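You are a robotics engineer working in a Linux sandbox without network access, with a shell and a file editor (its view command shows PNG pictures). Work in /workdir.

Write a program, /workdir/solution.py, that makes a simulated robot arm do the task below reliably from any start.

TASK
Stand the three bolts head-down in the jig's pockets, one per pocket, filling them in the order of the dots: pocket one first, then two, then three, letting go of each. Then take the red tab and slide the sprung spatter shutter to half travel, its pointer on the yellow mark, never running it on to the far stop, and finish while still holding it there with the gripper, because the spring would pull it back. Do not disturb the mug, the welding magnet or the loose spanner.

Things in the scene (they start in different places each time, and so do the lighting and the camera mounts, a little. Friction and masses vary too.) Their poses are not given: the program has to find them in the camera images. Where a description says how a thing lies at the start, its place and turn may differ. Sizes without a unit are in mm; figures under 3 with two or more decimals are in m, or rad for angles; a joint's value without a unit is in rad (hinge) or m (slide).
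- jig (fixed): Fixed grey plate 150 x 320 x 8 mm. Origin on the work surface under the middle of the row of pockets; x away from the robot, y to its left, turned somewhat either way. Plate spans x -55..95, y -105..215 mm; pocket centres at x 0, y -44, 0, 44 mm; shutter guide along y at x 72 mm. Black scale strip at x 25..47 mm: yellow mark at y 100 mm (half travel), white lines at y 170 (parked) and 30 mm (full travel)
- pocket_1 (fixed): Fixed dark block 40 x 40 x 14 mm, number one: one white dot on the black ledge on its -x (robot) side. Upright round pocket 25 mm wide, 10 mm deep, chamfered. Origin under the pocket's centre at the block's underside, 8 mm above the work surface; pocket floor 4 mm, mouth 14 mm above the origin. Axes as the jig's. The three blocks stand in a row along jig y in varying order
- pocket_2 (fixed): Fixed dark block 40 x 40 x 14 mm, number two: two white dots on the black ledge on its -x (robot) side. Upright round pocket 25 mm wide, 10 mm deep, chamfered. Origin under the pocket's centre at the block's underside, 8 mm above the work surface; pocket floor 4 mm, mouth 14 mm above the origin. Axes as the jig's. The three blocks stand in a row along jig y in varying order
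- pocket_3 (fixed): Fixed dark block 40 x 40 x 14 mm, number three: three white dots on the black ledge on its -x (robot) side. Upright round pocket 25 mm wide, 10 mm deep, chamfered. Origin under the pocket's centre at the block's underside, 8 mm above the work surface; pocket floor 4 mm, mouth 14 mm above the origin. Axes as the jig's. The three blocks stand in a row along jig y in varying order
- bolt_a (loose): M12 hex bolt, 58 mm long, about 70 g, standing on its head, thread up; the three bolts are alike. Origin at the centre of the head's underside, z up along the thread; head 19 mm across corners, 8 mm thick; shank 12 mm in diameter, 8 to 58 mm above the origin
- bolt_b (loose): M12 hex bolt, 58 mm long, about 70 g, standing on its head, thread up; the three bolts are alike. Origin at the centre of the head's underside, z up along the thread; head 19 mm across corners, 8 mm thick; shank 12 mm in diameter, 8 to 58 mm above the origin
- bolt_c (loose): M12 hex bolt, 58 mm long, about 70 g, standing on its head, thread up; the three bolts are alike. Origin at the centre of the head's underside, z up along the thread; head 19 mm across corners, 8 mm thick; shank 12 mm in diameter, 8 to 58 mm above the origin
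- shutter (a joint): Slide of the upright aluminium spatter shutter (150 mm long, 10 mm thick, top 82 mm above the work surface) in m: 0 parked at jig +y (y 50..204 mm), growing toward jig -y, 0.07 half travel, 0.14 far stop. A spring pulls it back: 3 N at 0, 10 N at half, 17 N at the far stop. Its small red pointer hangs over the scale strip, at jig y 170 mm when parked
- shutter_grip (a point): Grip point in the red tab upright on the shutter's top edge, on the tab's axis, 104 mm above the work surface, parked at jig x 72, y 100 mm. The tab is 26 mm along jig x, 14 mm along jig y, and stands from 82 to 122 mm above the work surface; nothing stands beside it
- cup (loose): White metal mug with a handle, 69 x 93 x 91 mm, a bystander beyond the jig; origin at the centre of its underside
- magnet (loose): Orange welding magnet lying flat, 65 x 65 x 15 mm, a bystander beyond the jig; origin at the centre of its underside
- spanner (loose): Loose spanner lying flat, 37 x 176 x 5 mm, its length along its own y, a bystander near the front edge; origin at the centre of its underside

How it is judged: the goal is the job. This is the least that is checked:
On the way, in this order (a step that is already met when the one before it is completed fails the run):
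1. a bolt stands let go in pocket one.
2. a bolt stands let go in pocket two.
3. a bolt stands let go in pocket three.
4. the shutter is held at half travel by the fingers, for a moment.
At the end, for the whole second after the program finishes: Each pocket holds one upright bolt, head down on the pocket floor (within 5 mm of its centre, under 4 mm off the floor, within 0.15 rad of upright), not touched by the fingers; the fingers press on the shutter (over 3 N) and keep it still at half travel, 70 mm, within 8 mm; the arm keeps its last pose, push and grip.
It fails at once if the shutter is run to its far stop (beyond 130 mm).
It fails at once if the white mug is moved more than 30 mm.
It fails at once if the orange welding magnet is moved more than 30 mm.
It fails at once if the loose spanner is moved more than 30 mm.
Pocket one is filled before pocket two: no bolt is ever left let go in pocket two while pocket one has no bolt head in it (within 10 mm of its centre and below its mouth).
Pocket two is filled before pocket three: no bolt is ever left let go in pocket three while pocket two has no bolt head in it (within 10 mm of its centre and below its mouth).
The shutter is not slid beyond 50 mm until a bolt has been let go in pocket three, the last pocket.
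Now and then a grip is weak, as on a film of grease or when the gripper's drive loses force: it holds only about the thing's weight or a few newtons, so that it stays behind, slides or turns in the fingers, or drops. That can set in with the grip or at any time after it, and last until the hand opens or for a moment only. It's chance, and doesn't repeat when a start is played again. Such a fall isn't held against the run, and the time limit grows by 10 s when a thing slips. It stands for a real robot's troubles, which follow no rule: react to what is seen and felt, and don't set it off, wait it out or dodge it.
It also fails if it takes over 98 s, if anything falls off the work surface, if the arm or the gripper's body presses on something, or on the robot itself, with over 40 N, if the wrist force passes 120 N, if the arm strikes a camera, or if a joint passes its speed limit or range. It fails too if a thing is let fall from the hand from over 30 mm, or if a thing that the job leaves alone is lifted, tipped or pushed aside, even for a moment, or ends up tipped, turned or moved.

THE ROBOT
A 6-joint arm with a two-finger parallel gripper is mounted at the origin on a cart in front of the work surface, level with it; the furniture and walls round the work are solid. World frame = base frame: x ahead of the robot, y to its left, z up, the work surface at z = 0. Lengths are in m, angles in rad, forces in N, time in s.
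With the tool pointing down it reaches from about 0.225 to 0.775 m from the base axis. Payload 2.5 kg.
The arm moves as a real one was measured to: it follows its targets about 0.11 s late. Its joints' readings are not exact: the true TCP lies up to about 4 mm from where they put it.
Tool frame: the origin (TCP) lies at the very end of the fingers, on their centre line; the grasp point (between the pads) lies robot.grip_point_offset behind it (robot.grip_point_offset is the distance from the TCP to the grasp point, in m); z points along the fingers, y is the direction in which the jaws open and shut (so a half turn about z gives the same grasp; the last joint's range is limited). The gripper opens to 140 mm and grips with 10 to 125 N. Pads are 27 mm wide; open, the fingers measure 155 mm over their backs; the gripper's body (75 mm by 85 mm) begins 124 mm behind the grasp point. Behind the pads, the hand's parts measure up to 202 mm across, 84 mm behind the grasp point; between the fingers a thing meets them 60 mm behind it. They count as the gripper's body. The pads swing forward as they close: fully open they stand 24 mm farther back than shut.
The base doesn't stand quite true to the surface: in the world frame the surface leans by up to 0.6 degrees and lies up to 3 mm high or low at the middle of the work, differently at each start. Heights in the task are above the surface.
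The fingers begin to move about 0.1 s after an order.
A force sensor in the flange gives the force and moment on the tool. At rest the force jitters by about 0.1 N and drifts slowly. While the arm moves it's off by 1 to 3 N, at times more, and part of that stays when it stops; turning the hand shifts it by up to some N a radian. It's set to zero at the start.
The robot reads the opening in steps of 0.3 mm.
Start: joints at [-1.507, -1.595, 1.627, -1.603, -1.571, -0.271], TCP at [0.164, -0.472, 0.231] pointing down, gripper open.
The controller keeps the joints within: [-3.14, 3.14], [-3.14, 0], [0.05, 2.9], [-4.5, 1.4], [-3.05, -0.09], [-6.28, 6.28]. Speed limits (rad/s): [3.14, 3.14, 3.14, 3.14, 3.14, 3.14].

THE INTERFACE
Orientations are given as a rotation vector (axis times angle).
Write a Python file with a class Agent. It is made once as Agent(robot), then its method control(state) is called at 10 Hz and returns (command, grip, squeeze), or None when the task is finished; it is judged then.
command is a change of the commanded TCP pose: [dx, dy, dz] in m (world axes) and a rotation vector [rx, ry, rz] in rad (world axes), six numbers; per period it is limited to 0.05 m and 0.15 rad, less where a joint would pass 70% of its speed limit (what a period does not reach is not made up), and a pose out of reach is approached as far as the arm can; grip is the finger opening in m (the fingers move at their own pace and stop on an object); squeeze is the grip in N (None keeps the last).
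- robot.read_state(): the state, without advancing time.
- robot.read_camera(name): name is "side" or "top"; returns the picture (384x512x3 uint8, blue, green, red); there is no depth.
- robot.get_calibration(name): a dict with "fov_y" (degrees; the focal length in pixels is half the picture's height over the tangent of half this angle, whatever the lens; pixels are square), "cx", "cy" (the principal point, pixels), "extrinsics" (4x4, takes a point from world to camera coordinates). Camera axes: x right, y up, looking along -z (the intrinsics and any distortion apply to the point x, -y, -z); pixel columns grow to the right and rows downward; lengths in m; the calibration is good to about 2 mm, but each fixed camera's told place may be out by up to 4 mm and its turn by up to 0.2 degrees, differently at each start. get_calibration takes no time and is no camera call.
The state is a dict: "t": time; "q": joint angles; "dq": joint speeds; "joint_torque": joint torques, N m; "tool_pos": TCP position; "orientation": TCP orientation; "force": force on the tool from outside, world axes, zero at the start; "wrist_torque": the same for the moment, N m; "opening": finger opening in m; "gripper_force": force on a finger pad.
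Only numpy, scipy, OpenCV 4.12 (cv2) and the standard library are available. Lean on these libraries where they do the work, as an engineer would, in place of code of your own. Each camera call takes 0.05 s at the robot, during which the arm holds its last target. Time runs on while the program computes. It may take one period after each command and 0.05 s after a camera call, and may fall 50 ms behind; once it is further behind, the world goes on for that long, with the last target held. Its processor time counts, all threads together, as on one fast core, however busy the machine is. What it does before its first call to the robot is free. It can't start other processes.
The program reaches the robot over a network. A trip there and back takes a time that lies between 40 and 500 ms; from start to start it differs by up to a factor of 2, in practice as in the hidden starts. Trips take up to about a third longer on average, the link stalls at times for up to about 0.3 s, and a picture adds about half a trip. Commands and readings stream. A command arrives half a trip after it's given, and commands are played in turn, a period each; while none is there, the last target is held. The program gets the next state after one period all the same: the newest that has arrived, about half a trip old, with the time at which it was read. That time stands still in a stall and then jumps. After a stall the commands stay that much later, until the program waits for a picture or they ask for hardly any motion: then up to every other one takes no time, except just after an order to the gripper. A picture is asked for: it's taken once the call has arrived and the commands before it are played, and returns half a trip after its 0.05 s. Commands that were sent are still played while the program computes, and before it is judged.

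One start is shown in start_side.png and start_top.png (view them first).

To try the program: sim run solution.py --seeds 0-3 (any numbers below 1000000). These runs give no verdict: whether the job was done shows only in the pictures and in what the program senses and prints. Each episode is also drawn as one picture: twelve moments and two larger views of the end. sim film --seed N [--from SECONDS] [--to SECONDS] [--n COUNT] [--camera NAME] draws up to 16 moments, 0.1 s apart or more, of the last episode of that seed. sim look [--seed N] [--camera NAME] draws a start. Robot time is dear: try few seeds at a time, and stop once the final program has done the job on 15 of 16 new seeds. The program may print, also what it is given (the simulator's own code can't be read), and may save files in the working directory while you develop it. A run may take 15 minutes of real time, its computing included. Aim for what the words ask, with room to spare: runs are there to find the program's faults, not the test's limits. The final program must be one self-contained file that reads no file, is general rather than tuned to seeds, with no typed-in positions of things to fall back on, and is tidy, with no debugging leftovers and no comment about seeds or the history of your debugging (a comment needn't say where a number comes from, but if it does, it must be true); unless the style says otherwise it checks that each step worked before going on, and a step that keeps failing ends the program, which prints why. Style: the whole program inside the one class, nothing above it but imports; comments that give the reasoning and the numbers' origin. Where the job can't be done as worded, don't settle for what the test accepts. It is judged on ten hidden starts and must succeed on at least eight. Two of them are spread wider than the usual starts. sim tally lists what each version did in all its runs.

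View /workdir/start_side.png

View /workdir/start_top.png

```bash
cd /workdir; ls -la; sim --help; sim run --help; sim look --help; sim film --help; nproc; python3 -c "import cv2,scipy,numpy;print(cv2.__version__,scipy.__version__,numpy.__version__)"
```

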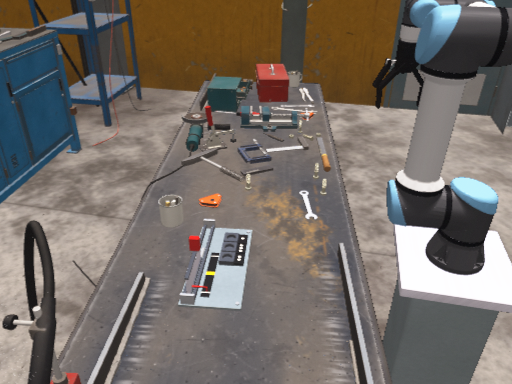

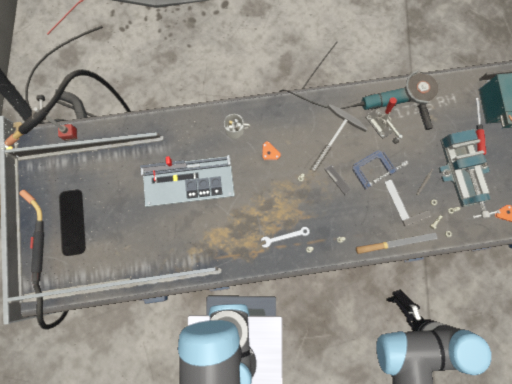

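```text
total 564
drwxr-xr-x  3 agent agent   4096 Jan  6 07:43 .
drwxr-xr-x 23 root  root    4096 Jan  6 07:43 ..
drwxr-xr-x  2 agent agent   4096 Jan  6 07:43 pics
-rw-r--r--  1 agent agent 285467 Jan  1  1970 start_side.png
-rw-r--r--  1 agent agent 276432 Jan  1  1970 start_top.png
usage: sim [-h] {run,look,film,tally} ...

positional arguments:
  {run,look,film,tally}

options:
  -h, --help            show this help message and exit
usage: sim run [-h] [--seeds SEEDS] [--film] program

positional arguments:
  program

options:
  -h, --help     show this help message and exit
  --seeds SEEDS
  --film
usage: sim look [-h] [--seed SEED] [--camera CAMERA]

options:
  -h, --help       show this help message and exit
  --seed SEED
  --camera CAMERA
usage: sim film [-h] [--seed SEED] [--from START] [--to STOP] [--n N]
                [--camera CAMERA]

options:
  -h, --help       show this help message and exit
  --seed SEED
  --from START
  --to STOP
  --n N
  --camera CAMERA
4
4.12.0 1.16.1 2.3.5
```

```bash
cd /workdir; python3 -c "
import cv2
a=cv2.imread('start_side.png');b=cv2.imread('start_top.png')
cv2.imwrite('pics/zs.png',cv2.resize(a[140:320,150:360],None,fx=6,fy=6,interpolation=cv2.INTER_CUBIC))
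cv2.imwrite('pics/zt.png',cv2.resize(b[100:280,130:370],None,fx=6,fy=6,interpolation=cv2.INTER_CUBIC))
"; sim look --seed 1; sim look --seed 2 --camera top; ls -la pics; sim tally
```

View /workdir/pics/zs.png

View /workdir/pics/zt.png

```text
picture: /workdir/pics/look_1.png
picture: /workdir/pics/look_2.png
total 2772
drwxr-xr-x 2 agent agent    4096 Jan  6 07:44 .
drwxr-xr-x 3 agent agent    4096 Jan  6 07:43 ..
-rw-r--r-- 1 agent agent  286393 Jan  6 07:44 look_1.png
-rw-r--r-- 1 agent agent  279648 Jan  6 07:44 look_2.png
-rw-r--r-- 1 agent agent 1178968 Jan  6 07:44 zs.png
-rw-r--r-- 1 agent agent 1078149 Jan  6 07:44 zt.png
no runs yet
```

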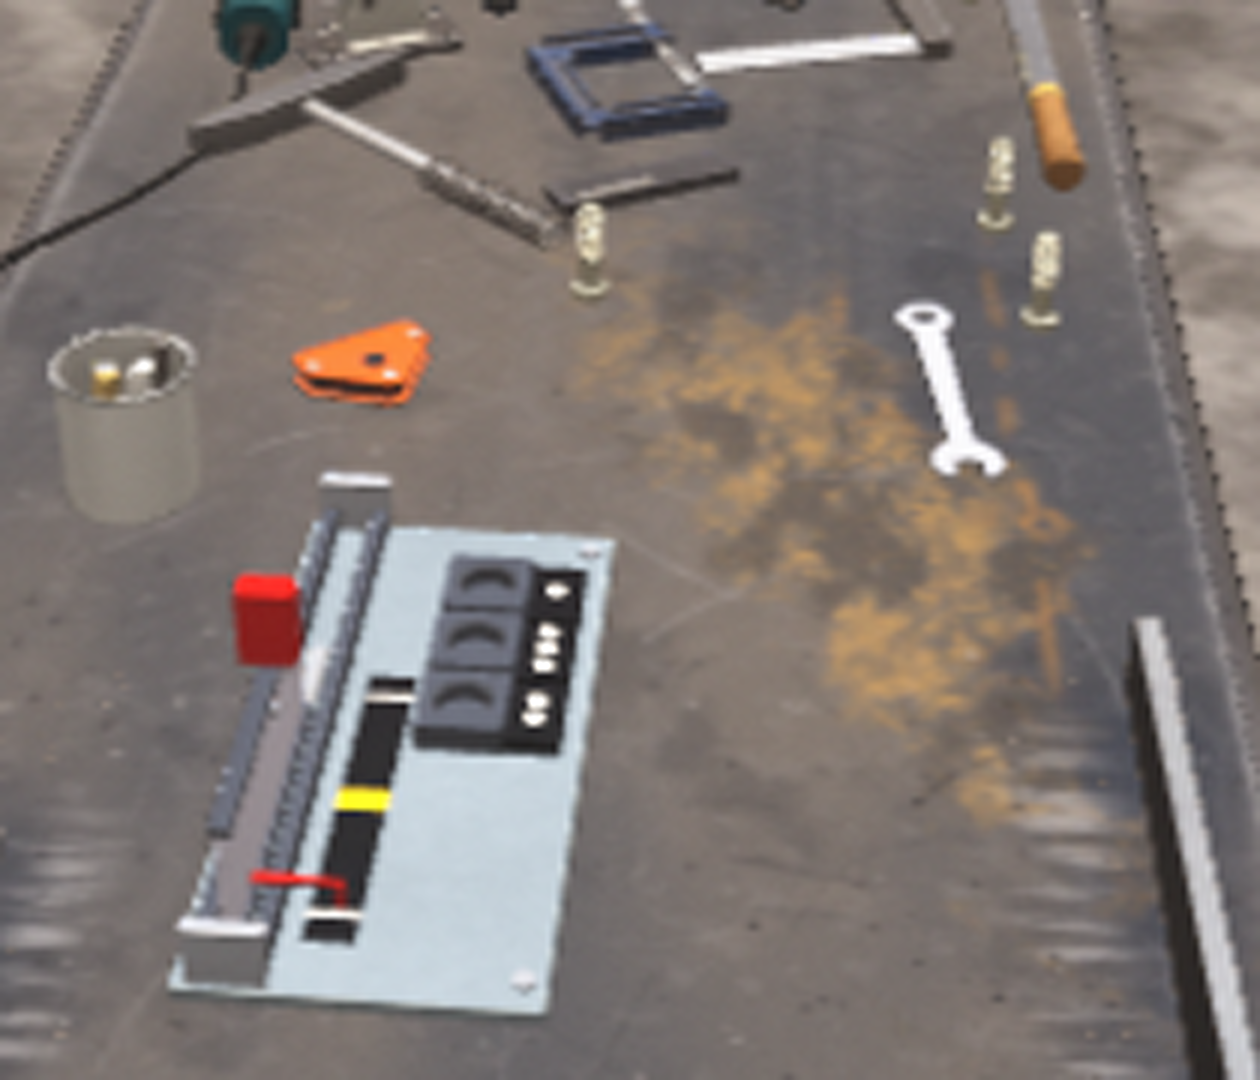

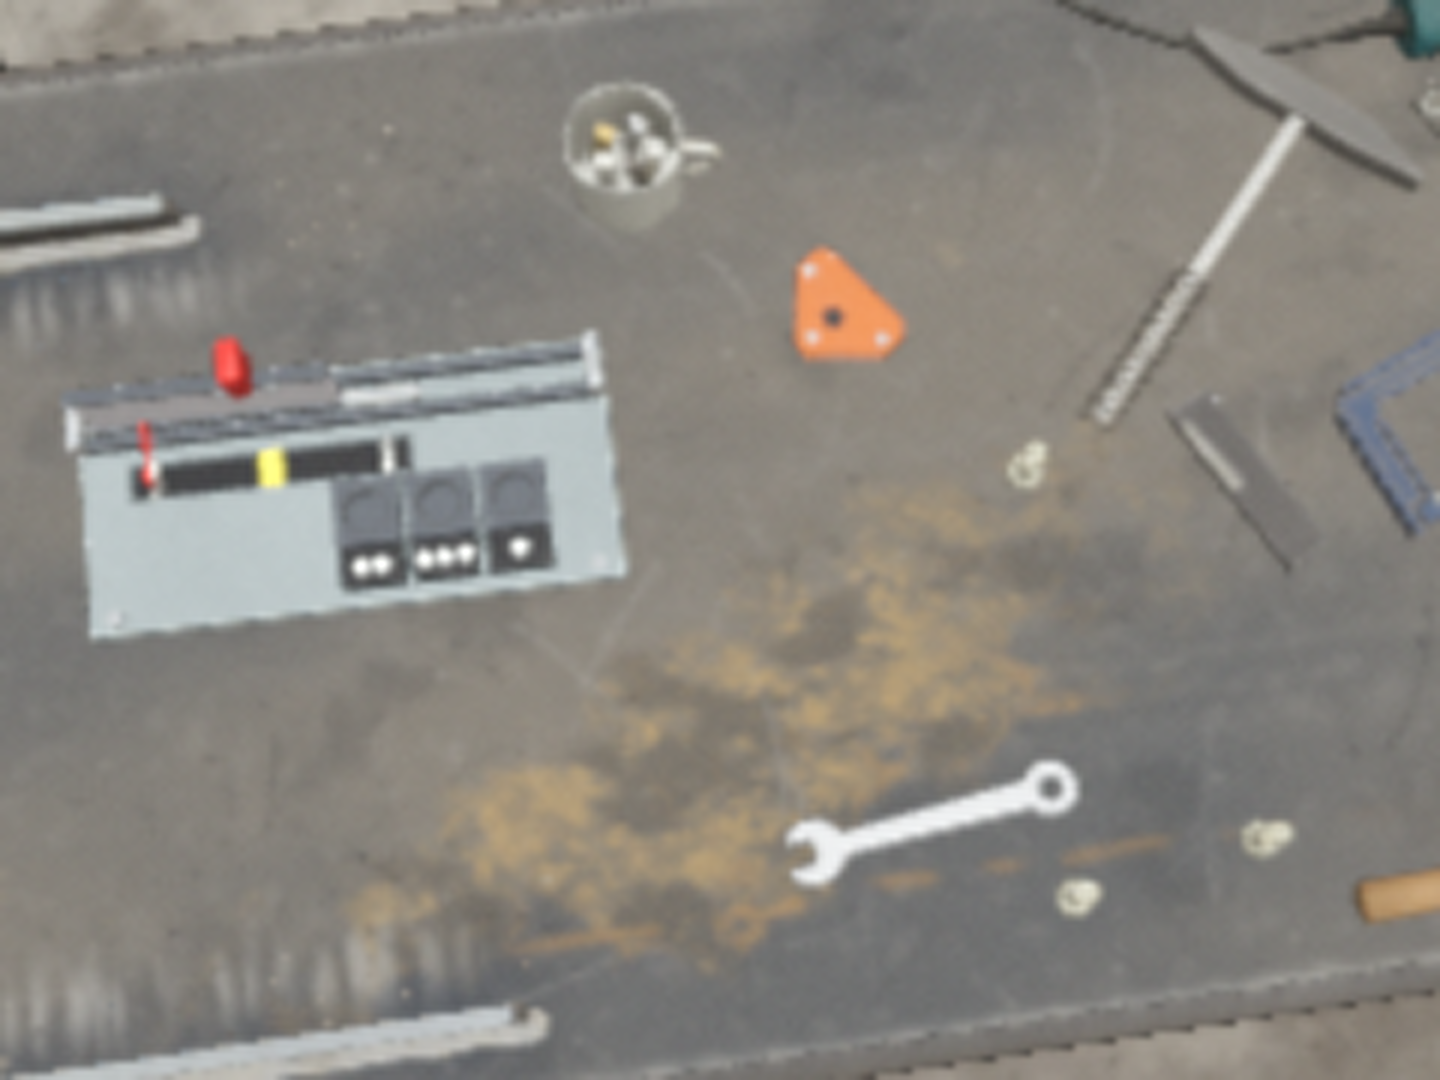

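```bash
cd /workdir; mkdir -p data; cat > capture.py <<'E'
import numpy as np, cv2, pickle, os, time
class Agent:
    def __init__(s, robot):
        s.r=robot
    def control(s, st):
        r=s.r
        d={'st':st,'off':r.grip_point_offset}
        for n in ('top','side'):
            d[n]=[r.read_camera(n) for _ in range(2)]
            d['c'+n]=r.get_calibration(n)
        d['st2']=r.read_state()
        k=len(os.listdir('/workdir/data'))
        name='/workdir/data/%d.pkl'%time.time_ns()
        pickle.dump(d,open(name,'wb'))
        print(name, d['st2']['t'])
        if k==0: print(st, d['ctop'], d['cside'], d['off'], [a for a in dir(r) if not a.startswith('_')])
        return None
E
sim run capture.py --seeds 0-3; ls data pics
```

```text
seed 0: ran (1.93 s)
  peaks (forces smoothed over 0.04 s; joint_speed as a share of its limit): {'wrist_N': 0.02, 'joint_speed': 0.0}
  printed:
    /workdir/data/1799221479690600038.pkl 0.6
seed 1: ran (1.88 s)
  peaks (forces smoothed over 0.04 s; joint_speed as a share of its limit): {'wrist_N': 0.04, 'joint_speed': 0.0}
  printed:
    /workdir/data/1799221479039587447.pkl 0.55
seed 2: ran (2.01 s)
  peaks (forces smoothed over 0.04 s; joint_speed as a share of its limit): {'wrist_N': 0.02, 'joint_speed': 0.0}
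  printed:
    /workdir/data/1799221479009229859.pkl 0.6667
    {'t': 0.0, 'q': array([-1.507296, -1.5945  ,  1.6272  , -1.6035  , -1.5708  , -0.271296]), 'dq': array([-0.00050326, -0.00031135, -0.00022163,  0.00101178, -0.00037986,
           -0.00065139]), 'joint_torque': array([-1.51285045e-01, -2.20641204e+01, -2.37428295e+01, -2.67125696e+00,
           -5.05502423e-03, -4.74596617e-03]), 'tool_pos': array([ 0.1642974 , -0.47224445,  0.23119886]), 'orientation': array([ 2.56051600e+00, -1.82025540e+00, -8.46260776e-07]), 'force': array([0., 0., 0.]), 'wrist_torque': array([-0.00011856,  0.00112205,  0.00084613]), 'gripper_force': 0.0, 'opening': 0.140007} {'fov_y': 52.45314413955986, 'cx': 254.72566853071163, 'cy': 192.66021523736944, 'extrinsics': array([[-0.02863025, -0.99948127, -0.0147479 , -0.06117365],
           [ 0.98140748, -0.03090768,  0.18943091, -0.57157786],
           [-0.18978847, -0.00905024,  0.98178329, -1.31680285],
           [ 0.        ,  0.        ,  0.        ,  1.        ]])} {'fov_y': 47.10239863725404, 'cx': 251.86976732236806, 'cy': 193.35618747317307, 'extrinsics': array([[-0.98218648, -0.18638266, -0.02390017,  0.56231087],
           [ 0.07664069, -0.51347248,  0.85467668, -0.16258818],
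           [-0.171569  ,  0.83762015,  0.51861022, -1.20673484],
           [ 0.        ,  0.        ,  0.        ,  1.        ]])} 0.0188 ['IKError', 'get_calibration', 'grip_point_offset', 'read_camera', 'read_state']
seed 3: ran (1.92 s)
  peaks (forces smoothed over 0.04 s; joint_speed as a share of its limit): {'wrist_N': 0.02, 'joint_speed': 0.0}
  printed:
    /workdir/data/1799221479593699284.pkl 0.5917
4 run
data:
1799221479009229859.pkl
1799221479039587447.pkl
1799221479593699284.pkl
1799221479690600038.pkl

pics:
look_1.png
look_2.png
zs.png
zt.png
```

```bash
cd /workdir; sim run capture.py --seeds 4-23 > cap2.log; python3 - <<'E'
import re,os
m={0:'1799221479690600038',1:'1799221479039587447',2:'1799221479009229859',3:'1799221479593699284'}
t=open('cap2.log').read()
for s,n in re.findall(r'seed (\d+):.*?data/(\d+)\.pkl',t,flags=re.S): m[int(s)]=n
for s,n in m.items(): os.rename(f'data/{n}.pkl',f'data/s{s}.pkl')
E
grep -E "seed|pkl" cap2.log | paste - - ; cat > util.py <<'E'
import pickle,numpy as np,cv2
def load(s): return pickle.load(open(f'/workdir/data/s{s}.pkl','rb'))
def proj(c,P):
    P=np.asarray(P,float);E=c['extrinsics'];q=P@E[:3,:3].T+E[:3,3];f=192/np.tan(np.radians(c['fov_y'])/2)
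    return np.stack([c['cx']+f*q[...,0]/-q[...,2],c['cy']-f*q[...,1]/-q[...,2]],-1)
def ortho(im,c,z,x0=.15,x1=.85,y0=-.55,y1=.45,r=.002):
    X,Y=np.meshgrid(np.arange(x1,x0,-r),np.arange(y1,y0,-r),indexing='ij')
    u=proj(c,np.stack([X,Y,X*0+z],-1)).astype(np.float32)
    return cv2.remap(im,u[...,0],u[...,1],cv2.INTER_CUBIC)
E
python3 - <<'E'
from util import *
for k in range(2):
  ims=[ortho(load(s)['top'][0],load(s)['ctop'],0) for s in range(12*k,12*k+12)]
  cv2.imwrite(f'pics/o{k}.png',np.vstack([np.hstack(ims[i:i+3]) for i in range(0,12,3)]))
for s in range(24):
  d=load(s)
  print(s,[ (np.round(np.linalg.inv(d[c]['extrinsics'])[:3,3],3),round(d[c]['fov_y'],1)) for c in('ctop','cside')], (d['top'][0].astype(float)-d['top'][1]).std())
E
```

View /workdir/pics/o0.png

View /workdir/pics/o1.png

```text
seed 4: ran (1.97 s)	    /workdir/data/1799221494238120231.pkl 0.6333
seed 5: ran (2.01 s)	    /workdir/data/1799221494066128101.pkl 0.6667
seed 6: ran (1.94 s)	    /workdir/data/1799221494184106614.pkl 0.6083
seed 7: ran (1.86 s)	    /workdir/data/1799221493987617786.pkl 0.5333
seed 8: ran (1.88 s)	    /workdir/data/1799221497110853070.pkl 0.55
seed 9: ran (2.0 s)	    /workdir/data/1799221496961399519.pkl 0.6583
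seed 10: ran (2.12 s)	    /workdir/data/1799221497561938523.pkl 0.7667
seed 11: ran (2.02 s)	    /workdir/data/1799221497201281295.pkl 0.6833
seed 12: ran (1.95 s)	    /workdir/data/1799221499732910054.pkl 0.6167
seed 13: ran (1.87 s)	    /workdir/data/1799221500128649020.pkl 0.5417
seed 14: ran (1.99 s)	    /workdir/data/1799221500333168608.pkl 0.65
seed 15: ran (1.92 s)	    /workdir/data/1799221500690094087.pkl 0.5833
seed 16: ran (2.15 s)	    /workdir/data/1799221502757075793.pkl 0.8
seed 17: ran (1.97 s)	    /workdir/data/1799221503399252755.pkl 0.6333
seed 18: ran (1.85 s)	    /workdir/data/1799221503061794475.pkl 0.525
seed 19: ran (2.16 s)	    /workdir/data/1799221503797115991.pkl 0.8083
seed 20: ran (1.92 s)	    /workdir/data/1799221505570062576.pkl 0.5917
seed 21: ran (2.07 s)	    /workdir/data/1799221506123901713.pkl 0.7333
seed 22: ran (1.84 s)	    /workdir/data/1799221506348281629.pkl 0.5167
seed 23: ran (2.06 s)	    /workdir/data/1799221506493193611.pkl 0.7083
0 [(array([ 0.325, -0.071,  1.38 ]), 52.5), (array([0.337, 1.034, 0.763]), 47.1)] 1.2905239282021865
1 [(array([ 0.339, -0.074,  1.376]), 52.5), (array([0.361, 1.044, 0.778]), 47.1)] 1.3208924348094913
2 [(array([ 0.309, -0.091,  1.4  ]), 52.5), (array([0.358, 1.032, 0.778]), 47.1)] 1.3043305929518083
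3 [(array([ 0.313, -0.086,  1.392]), 52.5), (array([0.329, 1.032, 0.766]), 47.1)] 1.3092539788434543
4 [(array([ 0.337, -0.073,  1.376]), 52.5), (array([0.349, 1.047, 0.78 ]), 47.1)] 1.3600938198735883
5 [(array([ 0.302, -0.087,  1.402]), 52.5), (array([0.368, 1.028, 0.769]), 47.1)] 1.3552160549319519
6 [(array([ 0.32 , -0.096,  1.403]), 52.5), (array([0.346, 1.03 , 0.784]), 47.1)] 1.3671820926559328
7 [(array([ 0.322, -0.074,  1.37 ]), 52.5), (array([0.335, 1.012, 0.755]), 47.1)] 1.3416507067184793
8 [(array([ 0.307, -0.066,  1.393]), 52.5), (array([0.368, 1.049, 0.768]), 47.1)] 1.3378044960393596
9 [(array([ 0.306, -0.076,  1.401]), 52.5), (array([0.36 , 1.021, 0.759]), 47.1)] 1.3623863512732737
10 [(array([ 0.325, -0.083,  1.408]), 52.5), (array([0.357, 1.054, 0.76 ]), 47.1)] 1.2318781109317305
11 [(array([ 0.299, -0.072,  1.368]), 52.5), (array([0.339, 1.039, 0.749]), 47.1)] 1.3526056426971222
12 [(array([ 0.3  , -0.077,  1.403]), 52.5), (array([0.356, 1.028, 0.767]), 47.1)] 1.367873379192769
13 [(array([ 0.336, -0.095,  1.381]), 52.5), (array([0.369, 1.017, 0.761]), 47.1)] 1.292708265988417
14 [(array([ 0.297, -0.076,  1.37 ]), 52.5), (array([0.367, 1.055, 0.753]), 47.1)] 1.2813005938400106
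15 [(array([ 0.303, -0.102,  1.367]), 52.5), (array([0.37 , 1.014, 0.775]), 47.1)] 1.294017043693474
16 [(array([ 0.303, -0.076,  1.406]), 52.5), (array([0.373, 1.034, 0.769]), 47.1)] 1.2684072551623033
17 [(array([ 0.322, -0.079,  1.37 ]), 52.5), (array([0.347, 1.012, 0.781]), 47.1)] 1.365019973474586
18 [(array([ 0.285, -0.089,  1.398]), 52.5), (array([0.336, 1.034, 0.789]), 47.1)] 1.3570276181042187
19 [(array([ 0.299, -0.093,  1.399]), 52.5), (array([0.34 , 1.048, 0.761]), 47.1)] 1.321414426361653
20 [(array([ 0.324, -0.06 ,  1.396]), 52.5), (array([0.351, 1.029, 0.778]), 47.1)] 1.3769755451727108
21 [(array([ 0.339, -0.08 ,  1.41 ]), 52.5), (array([0.365, 1.053, 0.744]), 47.1)] 1.3663602923746112
22 [(array([ 0.336, -0.078,  1.406]), 52.5), (array([0.347, 1.022, 0.758]), 47.1)] 1.3781365585889986
23 [(array([ 0.306, -0.067,  1.403]), 52.5), (array([0.347, 1.042, 0.758]), 47.1)] 1.277584880372378
```

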